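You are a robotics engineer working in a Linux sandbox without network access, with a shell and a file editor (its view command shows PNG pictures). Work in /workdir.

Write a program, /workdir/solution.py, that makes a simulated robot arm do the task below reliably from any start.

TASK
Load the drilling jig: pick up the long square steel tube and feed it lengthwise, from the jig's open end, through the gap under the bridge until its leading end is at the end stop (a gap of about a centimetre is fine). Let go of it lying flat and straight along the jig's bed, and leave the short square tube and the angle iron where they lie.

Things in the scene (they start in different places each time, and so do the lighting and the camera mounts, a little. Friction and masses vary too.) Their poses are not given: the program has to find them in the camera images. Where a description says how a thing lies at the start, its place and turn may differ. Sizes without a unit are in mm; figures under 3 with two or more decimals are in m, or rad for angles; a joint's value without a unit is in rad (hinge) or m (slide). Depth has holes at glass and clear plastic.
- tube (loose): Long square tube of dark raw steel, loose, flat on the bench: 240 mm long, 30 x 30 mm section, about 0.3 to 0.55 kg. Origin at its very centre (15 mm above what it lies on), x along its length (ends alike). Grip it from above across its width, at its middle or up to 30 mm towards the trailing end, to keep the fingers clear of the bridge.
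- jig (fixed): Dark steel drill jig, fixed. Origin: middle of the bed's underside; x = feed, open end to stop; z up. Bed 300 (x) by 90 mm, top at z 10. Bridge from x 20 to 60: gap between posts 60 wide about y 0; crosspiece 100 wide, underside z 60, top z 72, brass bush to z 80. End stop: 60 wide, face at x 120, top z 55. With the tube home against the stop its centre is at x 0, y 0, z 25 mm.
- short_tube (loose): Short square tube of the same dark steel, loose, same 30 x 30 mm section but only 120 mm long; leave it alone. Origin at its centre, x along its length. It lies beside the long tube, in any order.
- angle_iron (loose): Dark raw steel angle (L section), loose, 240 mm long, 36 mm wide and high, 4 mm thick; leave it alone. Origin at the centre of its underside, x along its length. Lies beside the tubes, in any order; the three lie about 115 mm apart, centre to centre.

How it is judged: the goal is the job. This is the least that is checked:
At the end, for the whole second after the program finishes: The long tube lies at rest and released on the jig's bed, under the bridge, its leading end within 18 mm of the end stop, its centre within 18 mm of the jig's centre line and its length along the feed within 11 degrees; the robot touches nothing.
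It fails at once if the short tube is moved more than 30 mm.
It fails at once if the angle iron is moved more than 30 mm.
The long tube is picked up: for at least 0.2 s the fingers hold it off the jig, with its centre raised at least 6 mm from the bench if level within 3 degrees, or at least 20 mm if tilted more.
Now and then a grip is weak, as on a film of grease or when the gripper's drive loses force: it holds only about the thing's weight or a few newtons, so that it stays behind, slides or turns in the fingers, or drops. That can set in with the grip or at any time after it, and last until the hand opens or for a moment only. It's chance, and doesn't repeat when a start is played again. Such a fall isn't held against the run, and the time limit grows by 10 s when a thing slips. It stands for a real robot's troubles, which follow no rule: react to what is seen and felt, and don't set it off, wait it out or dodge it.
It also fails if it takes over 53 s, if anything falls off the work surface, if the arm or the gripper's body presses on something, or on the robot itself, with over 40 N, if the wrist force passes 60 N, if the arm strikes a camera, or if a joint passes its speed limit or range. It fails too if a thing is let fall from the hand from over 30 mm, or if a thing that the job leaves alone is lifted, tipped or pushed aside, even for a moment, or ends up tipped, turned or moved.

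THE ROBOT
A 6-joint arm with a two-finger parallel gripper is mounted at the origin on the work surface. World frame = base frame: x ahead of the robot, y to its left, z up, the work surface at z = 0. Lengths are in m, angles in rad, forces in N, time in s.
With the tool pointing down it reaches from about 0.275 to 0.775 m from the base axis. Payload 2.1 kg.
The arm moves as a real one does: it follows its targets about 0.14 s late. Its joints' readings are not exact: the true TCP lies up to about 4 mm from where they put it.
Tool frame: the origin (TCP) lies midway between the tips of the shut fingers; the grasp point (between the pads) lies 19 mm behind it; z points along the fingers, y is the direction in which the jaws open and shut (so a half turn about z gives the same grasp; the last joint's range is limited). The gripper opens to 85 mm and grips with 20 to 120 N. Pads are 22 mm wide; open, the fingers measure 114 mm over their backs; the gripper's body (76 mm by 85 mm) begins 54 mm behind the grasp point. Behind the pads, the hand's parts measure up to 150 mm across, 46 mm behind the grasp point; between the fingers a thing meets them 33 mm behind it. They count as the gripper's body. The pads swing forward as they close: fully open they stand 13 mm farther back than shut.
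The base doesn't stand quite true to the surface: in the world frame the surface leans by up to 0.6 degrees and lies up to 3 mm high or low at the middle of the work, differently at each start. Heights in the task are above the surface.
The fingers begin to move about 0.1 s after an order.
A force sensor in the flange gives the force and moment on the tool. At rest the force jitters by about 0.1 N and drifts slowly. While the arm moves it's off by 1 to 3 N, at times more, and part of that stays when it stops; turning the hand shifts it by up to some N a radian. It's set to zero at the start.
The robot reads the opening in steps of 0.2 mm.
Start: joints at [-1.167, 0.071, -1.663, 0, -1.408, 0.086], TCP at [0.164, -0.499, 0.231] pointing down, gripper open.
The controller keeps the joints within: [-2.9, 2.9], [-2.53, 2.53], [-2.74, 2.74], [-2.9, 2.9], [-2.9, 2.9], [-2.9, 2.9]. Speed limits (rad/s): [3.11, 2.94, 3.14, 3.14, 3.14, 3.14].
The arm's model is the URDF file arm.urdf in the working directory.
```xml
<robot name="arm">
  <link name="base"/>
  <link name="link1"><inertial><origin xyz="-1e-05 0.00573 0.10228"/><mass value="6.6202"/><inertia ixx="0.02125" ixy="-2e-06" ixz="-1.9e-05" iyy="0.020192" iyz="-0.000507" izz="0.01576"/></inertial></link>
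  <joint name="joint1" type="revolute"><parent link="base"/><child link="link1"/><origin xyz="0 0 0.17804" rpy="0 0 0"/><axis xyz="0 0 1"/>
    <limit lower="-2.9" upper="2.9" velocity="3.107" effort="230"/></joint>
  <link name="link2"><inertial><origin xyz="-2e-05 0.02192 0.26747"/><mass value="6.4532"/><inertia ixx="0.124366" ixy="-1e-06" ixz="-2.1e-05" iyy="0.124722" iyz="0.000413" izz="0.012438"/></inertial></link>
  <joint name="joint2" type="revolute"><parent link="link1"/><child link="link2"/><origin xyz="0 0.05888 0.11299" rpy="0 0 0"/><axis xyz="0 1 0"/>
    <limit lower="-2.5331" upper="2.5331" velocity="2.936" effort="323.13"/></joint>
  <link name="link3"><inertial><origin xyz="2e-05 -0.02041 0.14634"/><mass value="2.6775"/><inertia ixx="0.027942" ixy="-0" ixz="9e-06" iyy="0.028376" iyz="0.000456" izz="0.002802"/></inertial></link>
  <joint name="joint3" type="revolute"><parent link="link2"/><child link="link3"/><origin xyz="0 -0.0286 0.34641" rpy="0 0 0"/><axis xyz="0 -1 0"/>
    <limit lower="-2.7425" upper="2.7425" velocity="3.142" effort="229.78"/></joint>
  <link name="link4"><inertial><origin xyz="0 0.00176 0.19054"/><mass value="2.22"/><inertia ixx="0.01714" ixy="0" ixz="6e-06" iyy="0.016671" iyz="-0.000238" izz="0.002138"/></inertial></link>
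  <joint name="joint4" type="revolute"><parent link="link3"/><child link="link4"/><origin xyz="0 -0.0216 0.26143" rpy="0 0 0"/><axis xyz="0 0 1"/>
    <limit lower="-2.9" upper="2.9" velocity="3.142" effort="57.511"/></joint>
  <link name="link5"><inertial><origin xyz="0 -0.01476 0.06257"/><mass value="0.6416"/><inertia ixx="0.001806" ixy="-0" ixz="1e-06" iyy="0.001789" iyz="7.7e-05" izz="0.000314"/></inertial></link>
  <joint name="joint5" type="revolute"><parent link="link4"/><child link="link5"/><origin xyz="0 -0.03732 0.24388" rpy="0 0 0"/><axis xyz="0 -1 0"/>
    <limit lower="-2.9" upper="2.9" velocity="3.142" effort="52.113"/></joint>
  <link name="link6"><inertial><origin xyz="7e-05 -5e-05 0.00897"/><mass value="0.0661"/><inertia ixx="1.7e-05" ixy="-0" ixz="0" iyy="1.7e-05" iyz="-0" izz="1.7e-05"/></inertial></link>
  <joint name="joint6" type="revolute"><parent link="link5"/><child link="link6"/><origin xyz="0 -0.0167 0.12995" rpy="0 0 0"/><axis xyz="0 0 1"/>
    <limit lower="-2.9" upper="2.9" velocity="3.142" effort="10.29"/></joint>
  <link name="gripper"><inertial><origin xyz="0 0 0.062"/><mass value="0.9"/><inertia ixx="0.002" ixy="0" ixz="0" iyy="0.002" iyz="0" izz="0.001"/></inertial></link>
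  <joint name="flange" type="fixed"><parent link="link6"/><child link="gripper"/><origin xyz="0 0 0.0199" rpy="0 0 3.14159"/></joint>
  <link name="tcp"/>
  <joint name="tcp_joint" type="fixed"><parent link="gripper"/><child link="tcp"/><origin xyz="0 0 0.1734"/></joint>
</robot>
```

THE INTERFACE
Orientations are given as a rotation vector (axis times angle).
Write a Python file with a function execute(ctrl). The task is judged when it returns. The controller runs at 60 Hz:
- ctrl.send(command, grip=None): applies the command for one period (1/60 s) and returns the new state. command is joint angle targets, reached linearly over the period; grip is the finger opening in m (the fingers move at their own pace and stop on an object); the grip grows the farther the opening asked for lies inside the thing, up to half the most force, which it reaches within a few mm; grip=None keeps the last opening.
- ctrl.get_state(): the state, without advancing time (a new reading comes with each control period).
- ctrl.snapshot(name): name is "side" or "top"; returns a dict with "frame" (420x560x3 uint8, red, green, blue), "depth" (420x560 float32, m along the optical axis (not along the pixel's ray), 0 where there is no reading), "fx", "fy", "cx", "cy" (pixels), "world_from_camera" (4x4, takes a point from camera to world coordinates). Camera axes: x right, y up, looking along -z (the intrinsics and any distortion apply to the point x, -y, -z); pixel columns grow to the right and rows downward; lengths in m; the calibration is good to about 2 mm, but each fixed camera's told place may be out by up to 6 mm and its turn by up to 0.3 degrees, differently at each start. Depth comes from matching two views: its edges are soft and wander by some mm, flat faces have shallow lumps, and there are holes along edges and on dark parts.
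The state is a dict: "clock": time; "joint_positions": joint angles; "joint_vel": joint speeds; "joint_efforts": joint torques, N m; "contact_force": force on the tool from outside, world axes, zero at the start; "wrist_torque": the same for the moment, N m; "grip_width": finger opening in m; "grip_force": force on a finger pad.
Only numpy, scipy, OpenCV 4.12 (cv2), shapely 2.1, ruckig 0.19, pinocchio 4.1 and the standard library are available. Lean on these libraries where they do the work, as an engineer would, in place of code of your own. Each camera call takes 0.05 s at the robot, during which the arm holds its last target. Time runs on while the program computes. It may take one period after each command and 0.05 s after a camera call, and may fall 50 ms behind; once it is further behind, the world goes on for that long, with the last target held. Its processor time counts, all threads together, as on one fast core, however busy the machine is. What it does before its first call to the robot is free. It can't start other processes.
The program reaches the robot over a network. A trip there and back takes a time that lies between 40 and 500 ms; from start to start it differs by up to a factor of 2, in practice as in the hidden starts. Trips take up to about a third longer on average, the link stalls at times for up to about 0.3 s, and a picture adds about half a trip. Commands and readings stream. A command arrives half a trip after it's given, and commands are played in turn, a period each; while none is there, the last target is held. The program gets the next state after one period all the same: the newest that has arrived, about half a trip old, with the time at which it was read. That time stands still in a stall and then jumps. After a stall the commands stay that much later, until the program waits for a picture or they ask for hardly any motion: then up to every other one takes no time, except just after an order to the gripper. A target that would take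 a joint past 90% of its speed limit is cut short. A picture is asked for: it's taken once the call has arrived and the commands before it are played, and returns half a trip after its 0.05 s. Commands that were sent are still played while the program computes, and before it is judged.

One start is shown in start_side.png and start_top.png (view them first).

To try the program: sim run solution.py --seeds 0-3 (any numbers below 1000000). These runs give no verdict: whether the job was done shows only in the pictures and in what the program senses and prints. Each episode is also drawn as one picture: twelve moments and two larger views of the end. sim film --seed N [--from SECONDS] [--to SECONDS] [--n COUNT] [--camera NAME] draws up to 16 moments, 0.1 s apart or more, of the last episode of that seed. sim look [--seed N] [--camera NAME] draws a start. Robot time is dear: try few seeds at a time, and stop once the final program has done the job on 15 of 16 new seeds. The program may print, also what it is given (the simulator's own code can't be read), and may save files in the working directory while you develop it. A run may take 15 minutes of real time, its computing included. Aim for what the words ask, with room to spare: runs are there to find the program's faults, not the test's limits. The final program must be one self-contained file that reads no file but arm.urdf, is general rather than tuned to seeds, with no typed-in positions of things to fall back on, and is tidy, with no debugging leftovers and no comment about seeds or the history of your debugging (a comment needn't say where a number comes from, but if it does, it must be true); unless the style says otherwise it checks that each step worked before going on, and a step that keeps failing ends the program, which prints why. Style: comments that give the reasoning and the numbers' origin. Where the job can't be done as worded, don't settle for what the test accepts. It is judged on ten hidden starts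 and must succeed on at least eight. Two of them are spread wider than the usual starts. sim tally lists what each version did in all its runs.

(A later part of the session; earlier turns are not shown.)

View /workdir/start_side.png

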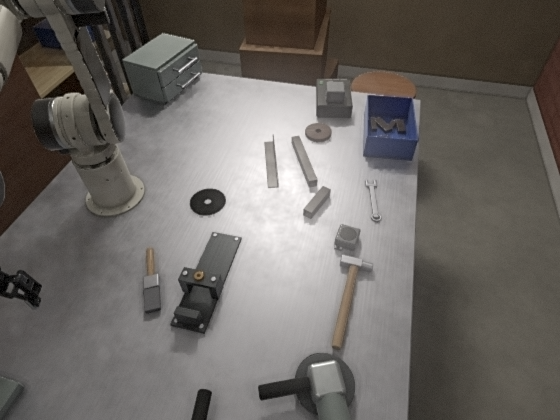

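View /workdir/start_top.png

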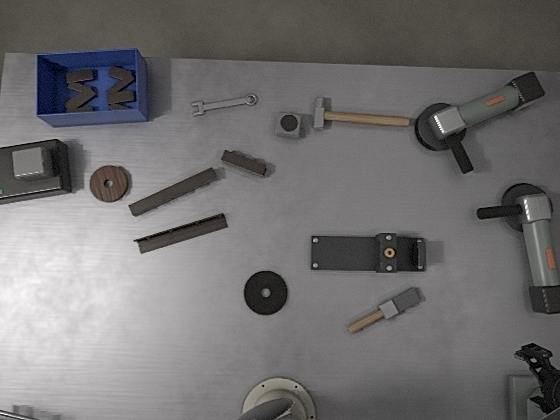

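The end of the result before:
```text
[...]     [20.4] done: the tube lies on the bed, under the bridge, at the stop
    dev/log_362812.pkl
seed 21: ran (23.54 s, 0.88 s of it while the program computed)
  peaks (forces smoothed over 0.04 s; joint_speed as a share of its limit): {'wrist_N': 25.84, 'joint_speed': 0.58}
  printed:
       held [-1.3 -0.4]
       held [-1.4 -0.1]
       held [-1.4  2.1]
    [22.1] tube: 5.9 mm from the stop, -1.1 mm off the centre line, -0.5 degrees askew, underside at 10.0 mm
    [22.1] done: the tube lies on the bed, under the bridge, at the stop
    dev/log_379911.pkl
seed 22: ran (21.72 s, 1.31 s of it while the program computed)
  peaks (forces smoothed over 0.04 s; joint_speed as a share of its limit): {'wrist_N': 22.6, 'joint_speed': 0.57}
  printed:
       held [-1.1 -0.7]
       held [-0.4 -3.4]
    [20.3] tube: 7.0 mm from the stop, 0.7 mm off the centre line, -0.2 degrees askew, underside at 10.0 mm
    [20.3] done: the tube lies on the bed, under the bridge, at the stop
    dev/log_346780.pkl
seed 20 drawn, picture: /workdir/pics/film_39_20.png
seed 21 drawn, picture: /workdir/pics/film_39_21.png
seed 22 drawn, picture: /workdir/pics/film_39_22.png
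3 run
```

```bash
cd /workdir; python3 - <<'E'
import pickle,numpy as np
for f in('362812','379911','346780'):
    S,sh,m=pickle.load(open(f'dev/log_{f}.pkl','rb'));F=np.array([s[2]['contact_force'][2] for s in S]);k={a[0]:i for i,a in m}
    print(F[:k['lift']].max().round(1),F[k['set_down']:].max().round(1))
E
awk 'length>120' solution.py; sed -n '/^# The job/,$p' solution.py; sim run solution.py --seeds 100-107
```

```text
20.2 20.9
13.1 26.3
22.0 22.7
# The job
# ======================================================================
def take(arm, plan):
    """Lowers the open hand over the tube and grips it."""
    grip = plan.grip
    arm.step(grip.opening)
    arm.swing(plan.q_hover)
    arm.tool, arm.pose = plan.tool, grip.hover
    # With little room a fingertip could land on something, so the last part is then felt out.
    if grip.room < 0.010:
        arm.follow([pose_of(frame(grip.tube) @ shift(z=PIECE_TOP - 0.010))], 0.2)
        arm.settle()
    arm.empty_force = arm.force()[2]
    arrived = arm.follow([grip.tube], 0.008 if grip.room < 0.010 else 0.15, lambda: arm.pressing() > BUMP)
    arm.settle()
    if not arrived or arm.pressing() > BUMP:
        raise Setback("the fingers met something on the way down")
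    arm.empty_force = arm.force()[2]  # truer now that the arm is at rest
    for _ in range(3):
        # At their own pace the pads, swinging forward, jolt the tube down with up to 45 N.
        for opening in np.arange(grip.opening, SQUEEZE, -0.05 * DT):
            arm.step(opening)
        arm.step(SQUEEZE)
        if arm.wait(lambda: arm.holds_firmly() or not arm.has_tube(), 1.5):
            break
        arm.open_jaws(grip.opening)
    if not arm.holds_firmly():
        arm.open_jaws(grip.opening)
        raise Setback("the fingers got no firm hold of the tube")
    gripped_at = arm.state["clock"]  # the readings' own time, which stands still in a stall
    arm.wait(lambda: arm.state["clock"] > gripped_at + 0.15, 1.0)
    arm.sound_grip = arm.state["grip_force"]


def set_down(arm, pose, force):
    """Lowers the tube towards `pose` until it presses down with `force`, and lets go."""
    arm.follow([pose], TOUCH_SPEED, lambda: arm.pressing() > force)
    arm.open_jaws(RELEASE)


def abandon(arm, scene, reason, stations=()):
    """Ends the attempt after a slip or a bump. A tube that is still in the fingers is laid down,
    at the nearest of the stations if there is something beneath it here."""
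    arm.settle()
    if arm.has_tube() and scene.under([arm.pose], 0.005)[0] > BED_TOP:
        free = [pose for pose in stations if scene.under([pose], 0.005)[0] <= BED_TOP]
        if free:
            spot = min(free, key=lambda pose: resample([arm.pose, pose])[1])
            for pose in (arm.pose, spot):  # higher than before, as one end may be hanging down
                arm.follow([pose + (0, 0, 0.04, 0, 0)], 0.08, lambda: not arm.has_tube())
    if arm.has_tube():
        support = min(scene.under([arm.pose], 0)[0], BED_TOP)
        # It cannot have slid more than 19 mm down the pads, so that far above is safe to go to quickly.
        if arm.pose[2] - TUBE_W / 2 > support + 0.019:
            arm.follow([level_at(arm.pose, support + 0.019)], 0.05)
            arm.settle()
        # A tube that has turned in the fingers takes some force to turn back level.
        set_down(arm, level_at(arm.pose, support), 5.0)
    raise Setback(reason)


def move_held(arm, scene, poses, speed, doing, stations=()):
    """Moves the tube, and ends the attempt if it slips or meets something on the way."""
    bumped = arm.bumped()
    if not arm.follow(poses, speed, lambda: bumped() or arm.slipping()):
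        what = "slipped" if arm.slipping() else "met something"
        abandon(arm, scene, f"the tube {what} while {doing}", stations)


def lift(arm, scene, pose, speed):
    """The closing pads press the tube down with about 10 N. Losing that is no bump, so here
    only the grip is watched."""
    if not arm.follow([pose], speed, arm.slipping):
        abandon(arm, scene, "the tube slipped while being lifted")


def check_held(arm, scene, tolerance, when, stations=()):
    """Stops to see that the tube still lies in the fingers as it was gripped; returns its pose."""
    arm.settle()
    pose = scene.look_at_held(arm.pose, tolerance) if not arm.slipping() else None
    if pose is None:
        abandon(arm, scene, f"the tube was out of place in the fingers {when}", stations)
    arm.sound_grip = arm.state["grip_force"]
    return pose


def carry(arm, scene, path):
    """Lifts the tube and brings it over the open end of the bed."""
    lift(arm, scene, path[0], 0.15)
    check_held(arm, scene, 0.012, "after the lift", path)
    # A leading end that has swung down would ram the bed's edge, so look again just short of it.
    noses = local(scene.jig, (frame(path) @ shift(TUBE_L / 2))[:, :3, 3])
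    gate = np.argmax(box_distance(noses, BED_L / 2, BED_W / 2) < 0.035)
    if gate > 3:
        move_held(arm, scene, path[1:gate], 0.3, "being carried", path)
        check_held(arm, scene, 0.012, "on reaching the jig", path)
        path_left = path[gate:]
    else:  # the last look was taken about here
        path_left = path[1:]
    move_held(arm, scene, path_left, 0.25, "being carried", path)


def lower_to_entry(arm, scene, entry):
    """Brings the carried tube down in front of the bridge and measures it there."""
    nose_x, pitch = entry
    move_held(arm, scene, [scene.on_jig(nose_x, FEED_LIFT, pitch)], 0.08, "being lowered to the bed")
    arm.adopt(check_held(arm, scene, 0.007, "before the feed"))


def raise_off_bed(arm, scene):
    """Takes up a tube that already lies under the bridge. Bridge and arm now hide its ends, so only
    its sideways place is measured anew; gripping does not move it lengthwise."""
    lift(arm, scene, level_at(arm.pose, BED_TOP + FEED_LIFT), 0.03)
    seen = check_held(arm, scene, np.inf, "before the feed")
    arm.adopt(pose_of(frame(arm.pose) @ shift(y=local(arm.pose, seen[None, :3])[0, 1])))


def feed(arm, scene, entry):
    """Lines the tube up, feeds it clear of the bed, and sets it down short of the stop."""
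    nose_x, pitch = entry
    move_held(arm, scene, [scene.on_jig(nose_x, FEED_LIFT, pitch)], 0.05, "being lined up")

    end = STOP_X - END_GAP
    creep = end - 0.008  # from here on it goes slowly enough to stop in time should it meet the stop
    if nose_x < creep:
        # A raised tail comes down once the leading end is through the bridge.
        stations = [scene.on_jig(x, FEED_LIFT, np.interp(x, (BRIDGE_X1, creep), (pitch, 0)))
                    for x in np.linspace(nose_x, creep, 12)[1:]]
        move_held(arm, scene, stations, 0.1, "being fed")
    move_held(arm, scene, [scene.on_jig(end, FEED_LIFT)], 0.008, "being fed")
    arm.settle()
    # The bed's height is known to about 2 mm. Hanging, even the lightest tube reads -3 N.
    set_down(arm, scene.on_jig(end, -0.005), -0.5)


def withdraw(arm):
    """Takes the hand straight up from the tube and out of the cameras' way."""
    if arm.pose[2] < HOVER:
        arm.follow([np.r_[arm.pose[:2], HOVER + TUBE_W / 2, arm.pose[3:]]], 0.3)
    arm.swing(arm.q_park)


def loaded(scene):
    """Whether the tube lies home, by limits well inside those the job allows (18 mm, 11 degrees)."""
    _, relative, nose = scene.tube_in_jig()
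    gap, underside = STOP_X - nose[0], relative[2] - TUBE_W / 2
    print(f"tube: {gap * 1e3:.1f} mm from the stop, {relative[1] * 1e3:.1f} mm off the centre line, "
          f"{np.degrees(relative[3]):.1f} degrees askew, underside at {underside * 1e3:.1f} mm")
    return (-0.006 < gap < 0.013 and abs(relative[1]) < 0.010 and abs(relative[3]) < np.radians(4)
            and abs(underside - BED_TOP) < 0.007)


def load_jig(ctrl):
    arm = Arm(ctrl, pin.buildModelFromUrdf("arm.urdf"))
    scene = Scene(ctrl)
    arm.base_from_bench = scene.base_from_bench
    for attempt in range(1, ATTEMPTS + 1):
        plan = Plan(scene, arm)
        try:
            take(arm, plan)
            if plan.carry is None:
                raise_off_bed(arm, scene)
            else:
                carry(arm, scene, plan.carry)
                lower_to_entry(arm, scene, plan.entry)
            feed(arm, scene, plan.entry)
        except Setback as setback:
            print(f"attempt {attempt}: {setback}")
        withdraw(arm)
        scene.look_again(arm.pose)
        if loaded(scene):
            return
    raise Failure(f"the tube is not home after {ATTEMPTS} attempts")


def execute(ctrl):
    try:
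        load_jig(ctrl)
        print("done: the tube lies on the bed, under the bridge, at the stop")
    except Failure as failure:
        print(f"giving up: {failure}")
seed 100: ran (21.88 s, 0.87 s of it while the program computed)
  peaks (forces smoothed over 0.04 s; joint_speed as a share of its limit): {'wrist_N': 18.59, 'joint_speed': 0.58}
  printed:
    tube: 7.6 mm from the stop, 0.0 mm off the centre line, 0.2 degrees askew, underside at 10.0 mm
    done: the tube lies on the bed, under the bridge, at the stop
seed 101: ran (32.99 s, 1.26 s of it while the program computed)
  peaks (forces smoothed over 0.04 s; joint_speed as a share of its limit): {'wrist_N': 20.38, 'joint_speed': 0.58}
  printed:
    attempt 1: the tube slipped while being lifted
    tube: 393.8 mm from the stop, 131.4 mm off the centre line, -16.8 degrees askew, underside at 0.0 mm
    tube: 5.3 mm from the stop, 1.3 mm off the centre line, -0.1 degrees askew, underside at 10.0 mm
    done: the tube lies on the bed, under the bridge, at the stop
seed 102: ran (25.02 s, 0.84 s of it while the program computed)
  peaks (forces smoothed over 0.04 s; joint_speed as a share of its limit): {'wrist_N': 24.21, 'joint_speed': 0.58}
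  printed:
    tube: 7.7 mm from the stop, -2.7 mm off the centre line, -0.0 degrees askew, underside at 10.0 mm
    done: the tube lies on the bed, under the bridge, at the stop
seed 103: ran (26.26 s, 0.94 s of it while the program computed)
  peaks (forces smoothed over 0.04 s; joint_speed as a share of its limit): {'wrist_N': 17.02, 'joint_speed': 0.58}
  printed:
    tube: 7.1 mm from the stop, -0.7 mm off the centre line, -0.2 degrees askew, underside at 10.0 mm
    done: the tube lies on the bed, under the bridge, at the stop
seed 104: ran (23.76 s, 0.78 s of it while the program computed)
  peaks (forces smoothed over 0.04 s; joint_speed as a share of its limit): {'wrist_N': 22.61, 'joint_speed': 0.58}
  printed:
    tube: 4.3 mm from the stop, 1.6 mm off the centre line, 0.4 degrees askew, underside at 10.0 mm
    done: the tube lies on the bed, under the bridge, at the stop
seed 105: ran (23.71 s, 0.71 s of it while the program computed)
  peaks (forces smoothed over 0.04 s; joint_speed as a share of its limit): {'wrist_N': 21.88, 'joint_speed': 0.58}
  printed:
    tube: 6.1 mm from the stop, 1.0 mm off the centre line, -0.5 degrees askew, underside at 10.0 mm
    done: the tube lies on the bed, under the bridge, at the stop
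seed 106: ran (25.27 s, 1.4 s of it while the program computed)
  peaks (forces smoothed over 0.04 s; joint_speed as a share of its limit): {'wrist_N': 21.28, 'joint_speed': 0.58}
  printed:
    tube: 4.9 mm from the stop, 1.3 mm off the centre line, -0.4 degrees askew, underside at 10.0 mm
    done: the tube lies on the bed, under the bridge, at the stop
seed 107: ran (23.45 s, 0.85 s of it while the program computed)
  peaks (forces smoothed over 0.04 s; joint_speed as a share of its limit): {'wrist_N': 19.87, 'joint_speed': 0.58}
  printed:
    tube: 6.2 mm from the stop, -0.3 mm off the centre line, 0.0 degrees askew, underside at 10.0 mm
    done: the tube lies on the bed, under the bridge, at the stop
seed 100 drawn, picture: /workdir/pics/film_47_100.png
seed 101 drawn, picture: /workdir/pics/film_47_101.png
seed 102 drawn, picture: /workdir/pics/film_47_102.png
seed 103 drawn, picture: /workdir/pics/film_47_103.png
seed 104 drawn, picture: /workdir/pics/film_47_104.png
seed 105 drawn, picture: /workdir/pics/film_47_105.png
seed 106 drawn, picture: /workdir/pics/film_47_106.png
seed 107 drawn, picture: /workdir/pics/film_47_107.png
8 run
```

```bash
cd /workdir; sim run solution.py --seeds 108-115 | grep -v drawn; python3 - <<'E'
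import cv2,glob,numpy as np
fs=[sorted(glob.glob(f'pics/film_*_{s}.png'))[-1] for s in range(100,116)]
im=[cv2.resize(cv2.imread(f)[675+90:675+350,100:500],None,fx=1.3,fy=1.3,interpolation=cv2.INTER_CUBIC) for f in fs]
im=[(255*(i/255.)**.7).astype('u1') for i in im]
for i,s in zip(im,range(100,116)): cv2.putText(i,str(s),(5,330),0,.7,(0,0,255),2)
cv2.imwrite('dev/d.png',np.vstack([np.hstack(im[i:i+4]) for i in range(0,16,4)]))
E
for s in $(seq 100 115); do sim look --seed $s --camera top >/dev/null; done
python3 - <<'E'
import cv2,glob,numpy as np
o=[]
for s in range(100,116):
    e=cv2.resize(cv2.imread(sorted(glob.glob(f'pics/film_*_{s}.png'))[-1])[675:1125,:600],(560,420),interpolation=cv2.INTER_AREA);a=cv2.imread(f'pics/look_{s}.png')
    g=lambda x:cv2.cvtColor(x,cv2.COLOR_BGR2GRAY).astype('f4')
    A,B=g(a),g(e);k=128/A.mean();o.append(np.clip(np.dstack([A*k,A*k,B*128/B.mean()]),0,255).astype('u1')[90:330,70:470])
cv2.imwrite('dev/e.png',cv2.resize(np.vstack([np.hstack(o[i:i+4]) for i in range(0,16,4)]),None,fx=1.3,fy=1.3))
E
```

View /workdir/dev/d.png

View /workdir/dev/e.png

```text
seed 108: ran (22.85 s, 1.23 s of it while the program computed)
  peaks (forces smoothed over 0.04 s; joint_speed as a share of its limit): {'wrist_N': 19.35, 'joint_speed': 0.58}
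  printed:
    tube: 4.6 mm from the stop, 1.1 mm off the centre line, -0.5 degrees askew, underside at 10.0 mm
    done: the tube lies on the bed, under the bridge, at the stop
seed 109: ran (22.37 s, 0.88 s of it while the program computed)
  peaks (forces smoothed over 0.04 s; joint_speed as a share of its limit): {'wrist_N': 13.35, 'joint_speed': 0.58}
  printed:
    tube: 6.4 mm from the stop, 0.2 mm off the centre line, 0.1 degrees askew, underside at 10.0 mm
    done: the tube lies on the bed, under the bridge, at the stop
seed 110: ran (22.63 s, 1.06 s of it while the program computed)
  peaks (forces smoothed over 0.04 s; joint_speed as a share of its limit): {'wrist_N': 13.02, 'joint_speed': 0.58}
  printed:
    tube: 8.4 mm from the stop, -0.0 mm off the centre line, -0.0 degrees askew, underside at 10.0 mm
    done: the tube lies on the bed, under the bridge, at the stop
seed 111: ran (22.28 s, 0.8 s of it while the program computed)
  peaks (forces smoothed over 0.04 s; joint_speed as a share of its limit): {'wrist_N': 27.14, 'joint_speed': 0.58}
  printed:
    tube: 6.1 mm from the stop, 0.7 mm off the centre line, -0.4 degrees askew, underside at 10.0 mm
    done: the tube lies on the bed, under the bridge, at the stop
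seed 112: ran (22.87 s, 0.86 s of it while the program computed)
  peaks (forces smoothed over 0.04 s; joint_speed as a share of its limit): {'wrist_N': 19.38, 'joint_speed': 0.57}
  printed:
    tube: 4.4 mm from the stop, 0.9 mm off the centre line, -0.6 degrees askew, underside at 10.0 mm
    done: the tube lies on the bed, under the bridge, at the stop
seed 113: ran (23.55 s, 0.88 s of it while the program computed)
  peaks (forces smoothed over 0.04 s; joint_speed as a share of its limit): {'wrist_N': 22.18, 'joint_speed': 0.58}
  printed:
    tube: 6.3 mm from the stop, -0.0 mm off the centre line, -0.0 degrees askew, underside at 10.0 mm
    done: the tube lies on the bed, under the bridge, at the stop
seed 114: ran (22.62 s, 0.85 s of it while the program computed)
  peaks (forces smoothed over 0.04 s; joint_speed as a share of its limit): {'wrist_N': 21.13, 'joint_speed': 0.58}
  printed:
    tube: 6.8 mm from the stop, 0.5 mm off the centre line, -0.5 degrees askew, underside at 10.0 mm
    done: the tube lies on the bed, under the bridge, at the stop
seed 115: ran (24.16 s, 0.89 s of it while the program computed)
  peaks (forces smoothed over 0.04 s; joint_speed as a share of its limit): {'wrist_N': 21.63, 'joint_speed': 0.58}
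  printed:
    tube: 6.7 mm from the stop, 1.5 mm off the centre line, -0.4 degrees askew, underside at 10.0 mm
    done: the tube lies on the bed, under the bridge, at the stop
8 run
[ WARN:0@0.062] global loadsave.cpp:275 findDecoder imread_('pics/look_100.png'): can't open/read file: check file path/integrity
Traceback (most recent call last):
  File "<stdin>", line 6, in <module>
  File "<stdin>", line 5, in <lambda>
cv2.error: OpenCV(4.12.0) /io/opencv/modules/imgproc/src/color.cpp:199: error: (-215:Assertion failed) !_src.empty() in function 'cvtColor'
```

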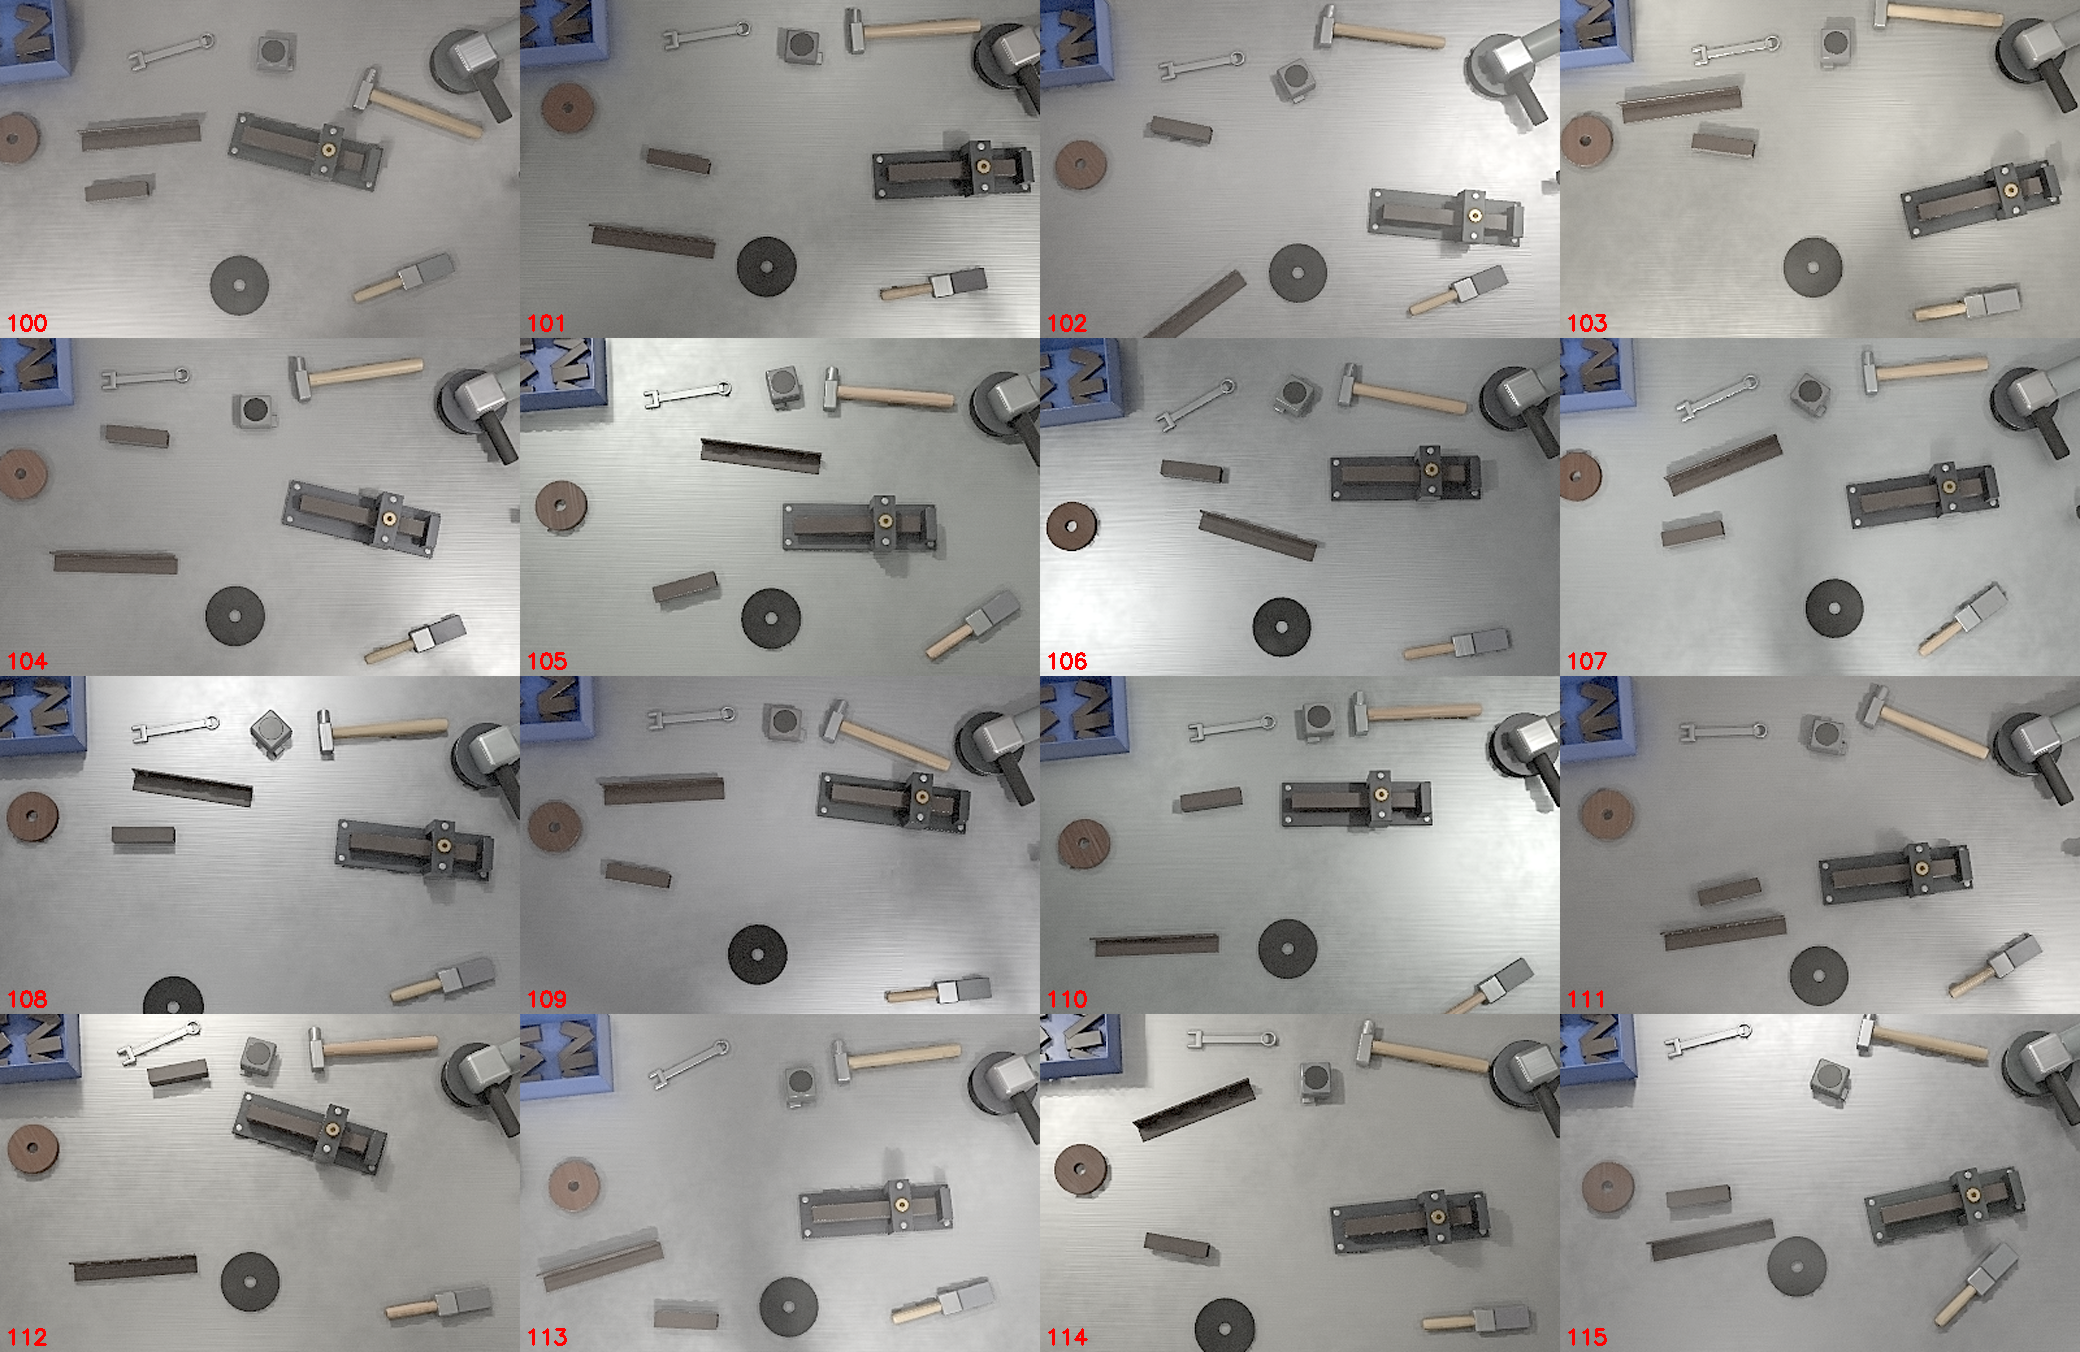

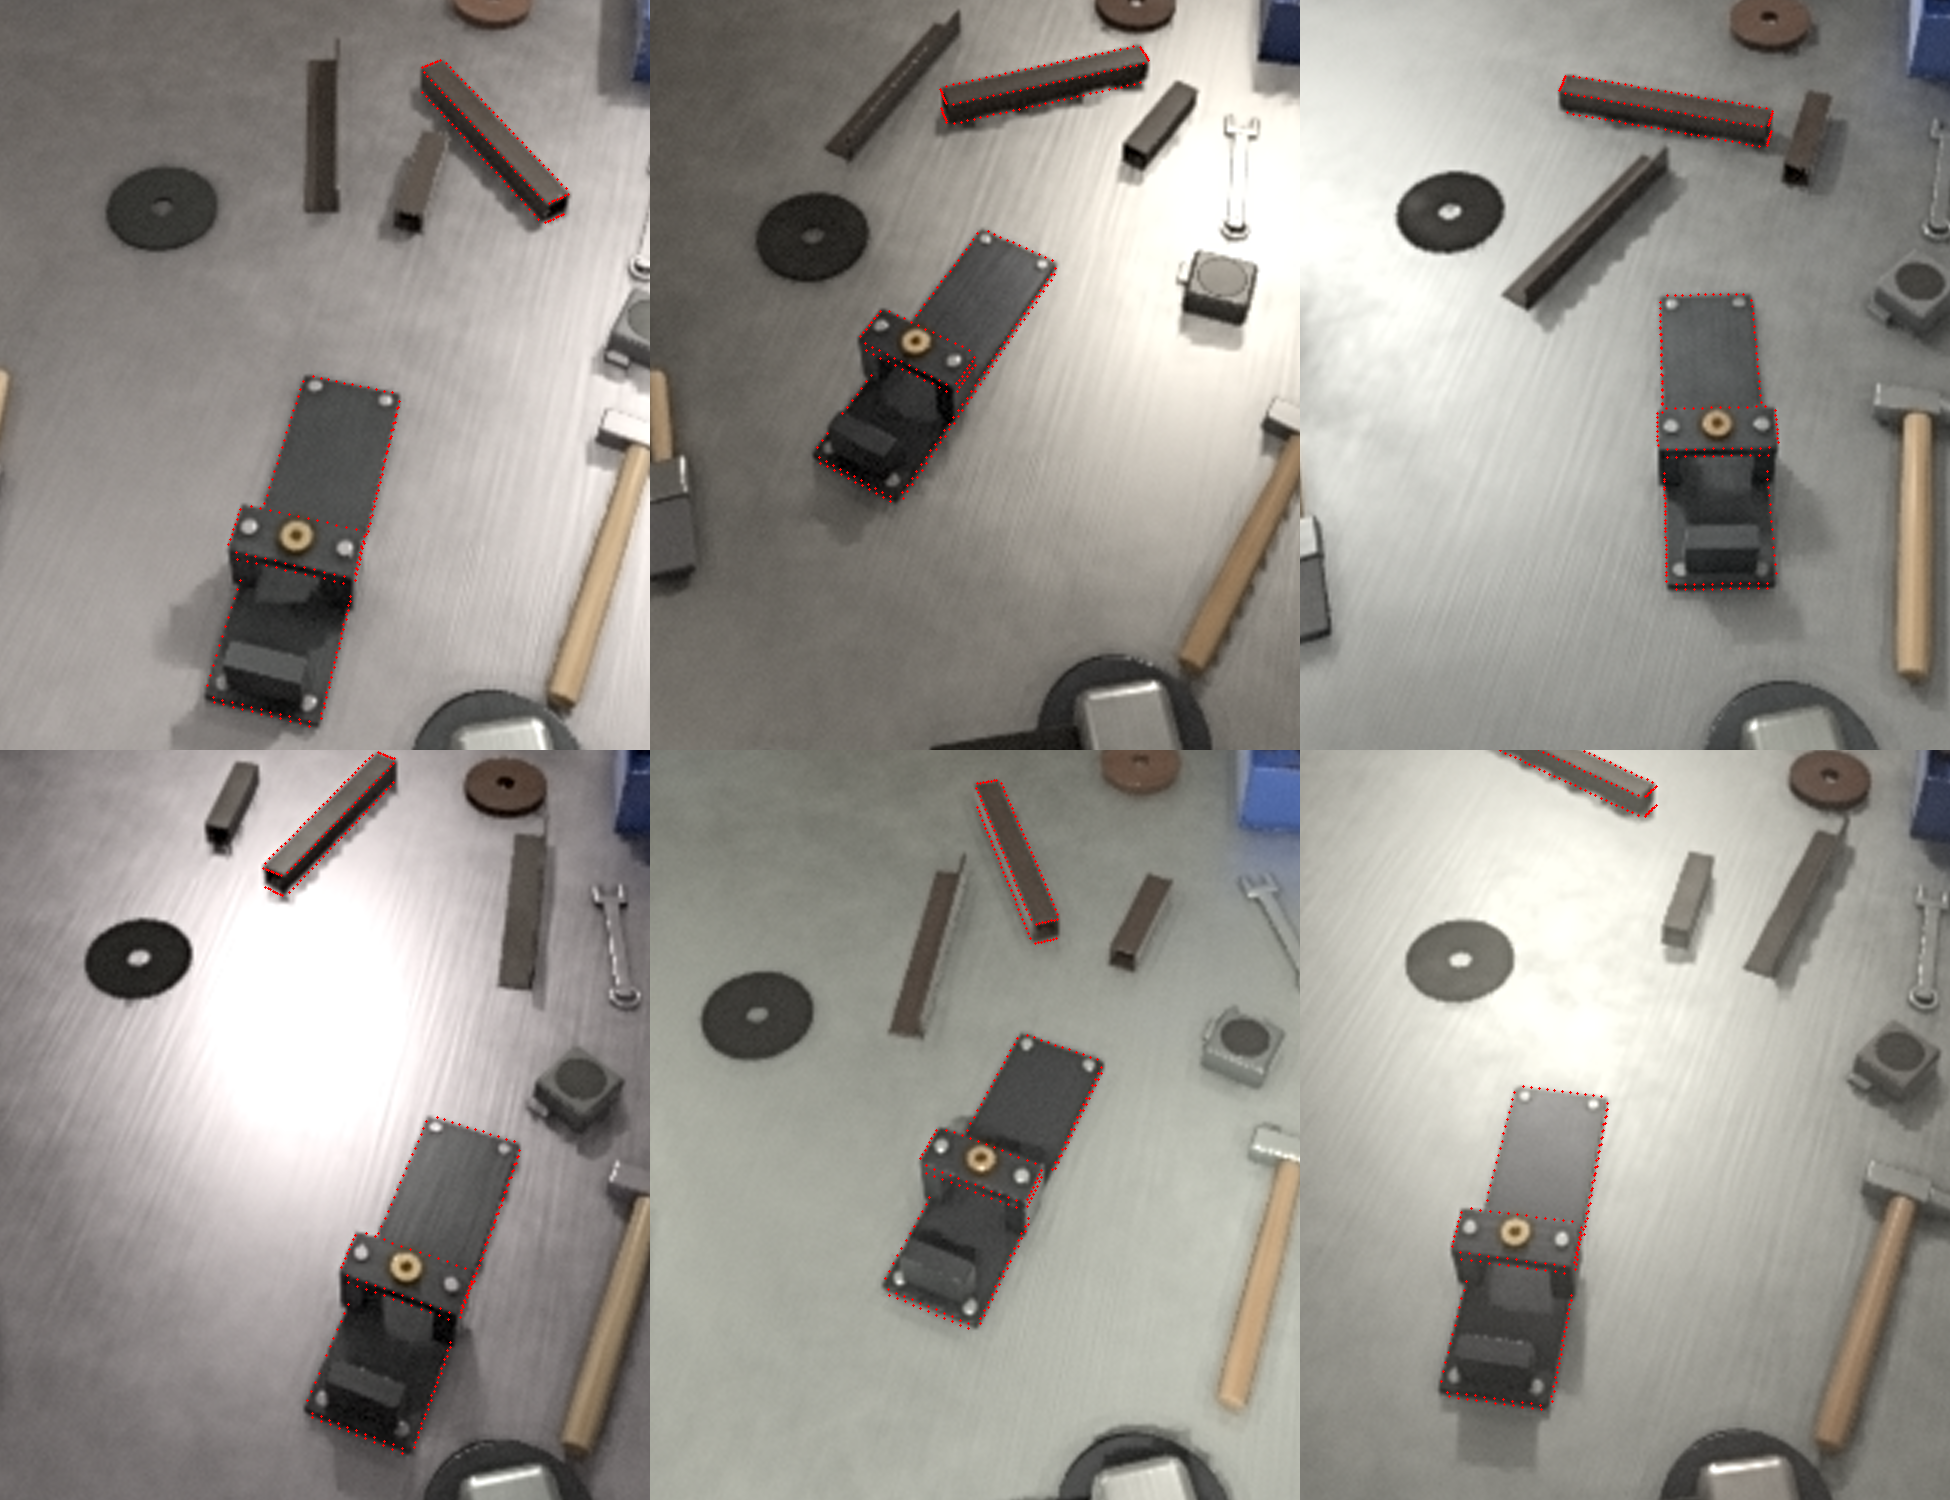

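```bash
cd /workdir; ls pics | grep look | tr '\n' ' '; python3 - <<'E'
import cv2,glob,numpy as np,os
L=sorted(glob.glob('pics/look_*'),key=os.path.getmtime)[-16:];o=[]
for s,l in zip(range(100,116),L):
    e=cv2.resize(cv2.imread(sorted(glob.glob(f'pics/film_*_{s}.png'))[-1])[675:1125,:600],(560,420),interpolation=cv2.INTER_AREA);a=cv2.imread(l)
    g=lambda x:cv2.cvtColor(x,cv2.COLOR_BGR2GRAY).astype('f4')
    A,B=g(a),g(e);k=128/A.mean();o.append(np.clip(np.dstack([A*k,A*k,B*128/B.mean()]),0,255).astype('u1')[90:330,70:470])
cv2.imwrite('dev/e.png',cv2.resize(np.vstack([np.hstack(o[i:i+4]) for i in range(0,16,4)]),None,fx=1.3,fy=1.3))
E
sim tally; rm -rf __pycache__
```

View /workdir/dev/e.png

```text
look_1.png look_10.png look_11.png look_12.png look_13.png look_14.png look_15.png look_16.png look_17.png look_18.png look_19.png look_2.png look_20.png look_21.png look_22.png look_23.png look_24.png look_25.png look_26.png look_27.png look_28.png look_3.png look_4.png look_5.png look_6.png look_7.png look_8.png look_9.png version 1, cap.py: 4 runs, on seeds 0-3; peak wrist force 0 N, highest fall 0 mm, largest shift of a thing to be left alone 0 mm
version 2, dev/cap.py: 12 runs, on seeds 4-15; peak wrist force 0 N, highest fall 0 mm, largest shift of a thing to be left alone 0 mm
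version 3, dev/t.py: 2 runs, on seeds 2,6; peak wrist force 0 N, highest fall 0 mm, largest shift of a thing to be left alone 0 mm
version 4, dev/t.py: 2 runs, on seeds 2,6; peak wrist force 31 N, highest fall 0 mm, largest shift of a thing to be left alone 0 mm
version 5, dev/t.py: 6 runs, on seeds 0-1,3,7,11-12; peak wrist force 12 N, highest fall 0 mm, largest shift of a thing to be left alone 0 mm
version 6, dev/t.py: 3 runs, on seeds 3,7,12; peak wrist force 20 N, highest fall 0 mm, largest shift of a thing to be left alone 0 mm
version 7, dev/t.py: 4 runs, on seeds 1,3,7,12; peak wrist force 20 N, highest fall 16 mm, largest shift of a thing to be left alone 2 mm
version 8, dev/t.py: 3 runs, on seeds 5,9,11; peak wrist force 38 N, highest fall 2 mm, largest shift of a thing to be left alone 0 mm
version 9, dev/t.py: 3 runs, on seeds 20-22; peak wrist force 26 N, highest fall 0 mm, largest shift of a thing to be left alone 0 mm
version 10, solution.py as it stands: 16 runs, on seeds 100-115; peak wrist force 27 N, highest fall 0 mm, largest shift of a thing to be left alone 0 mm
```

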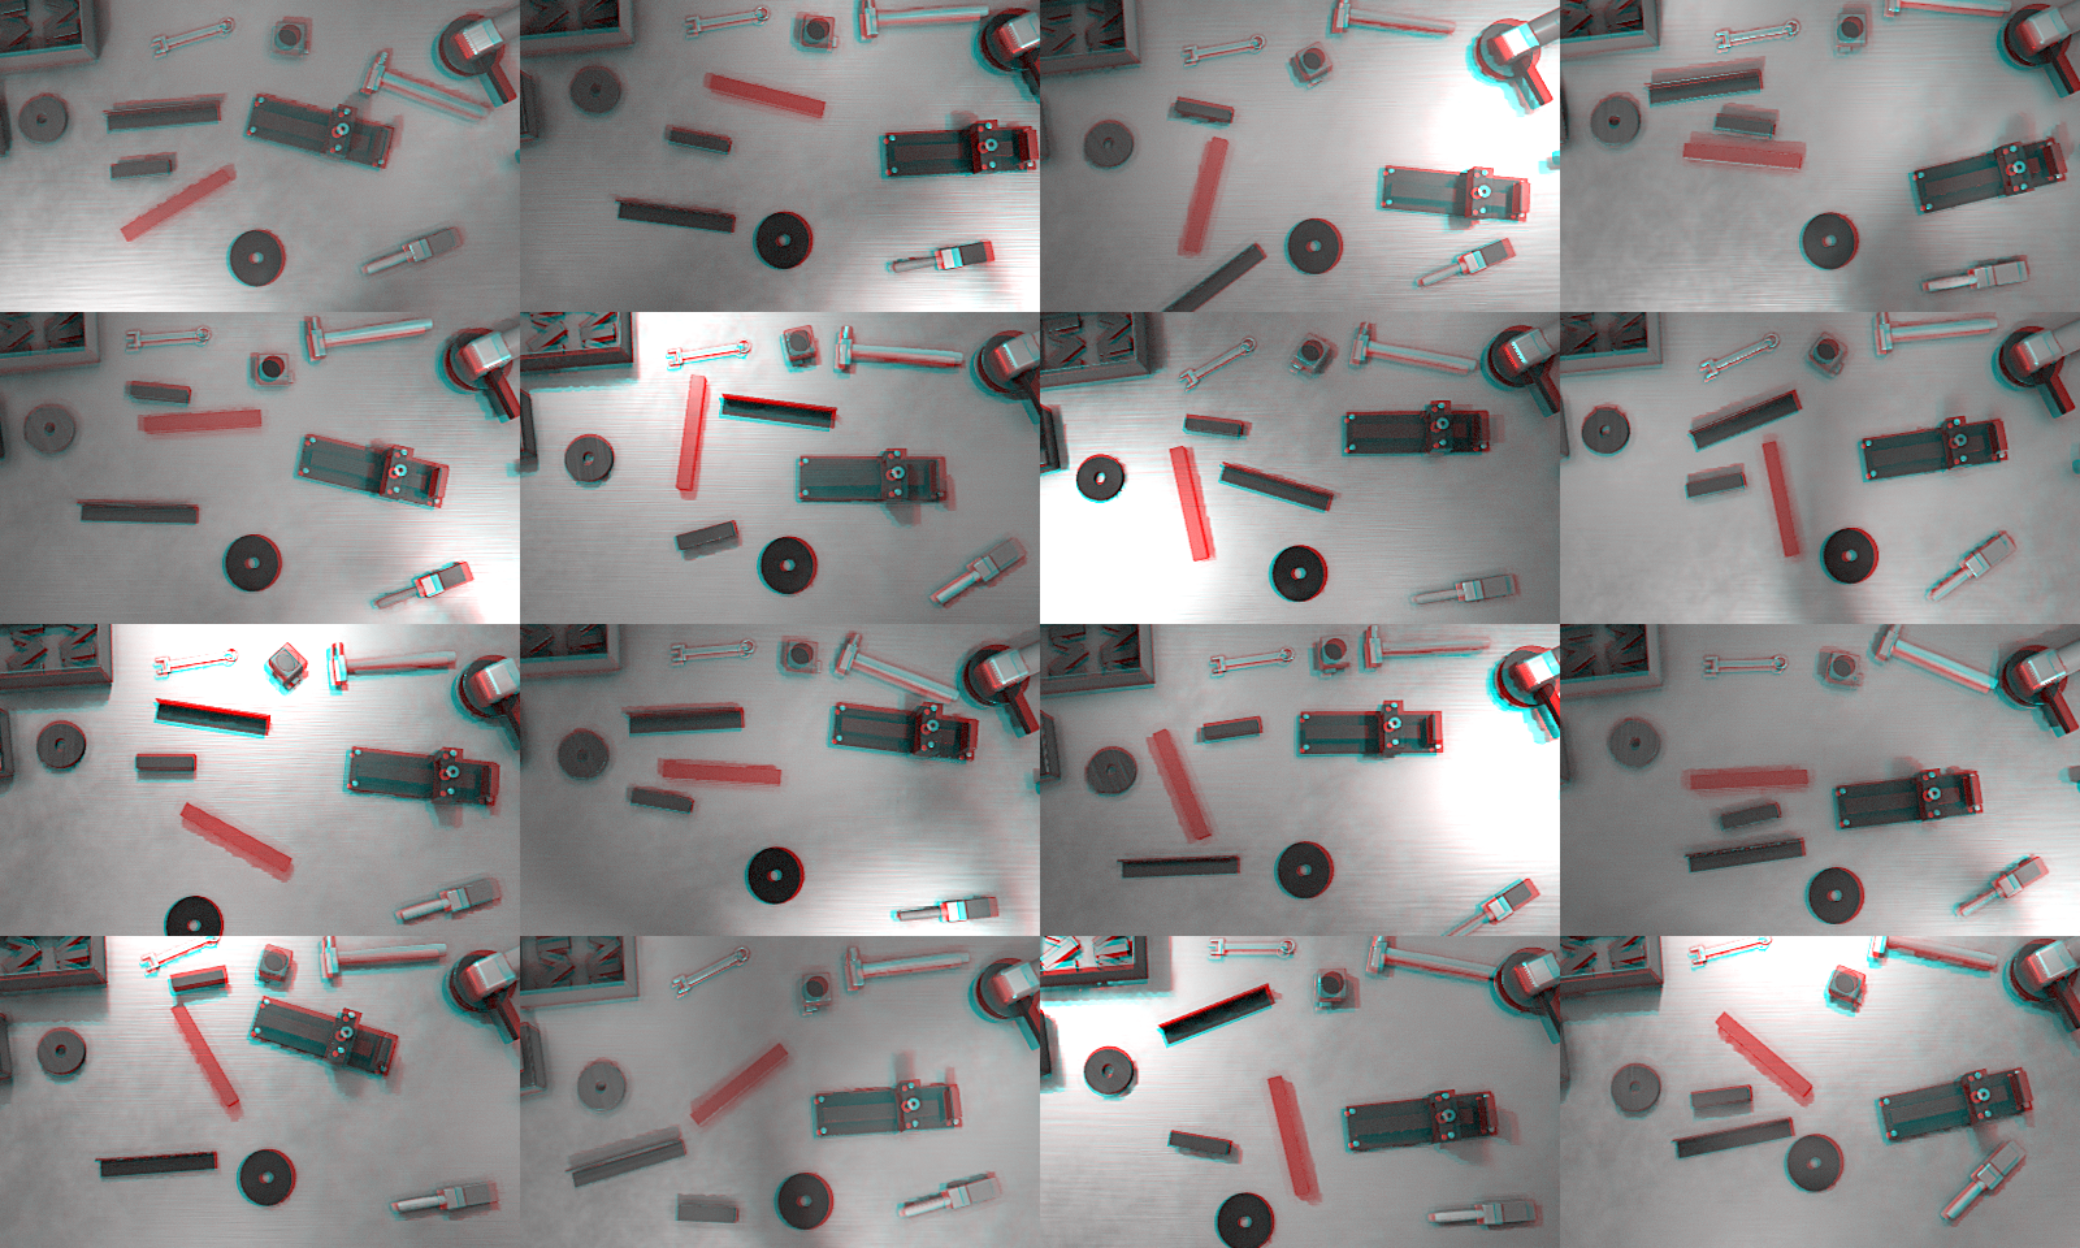

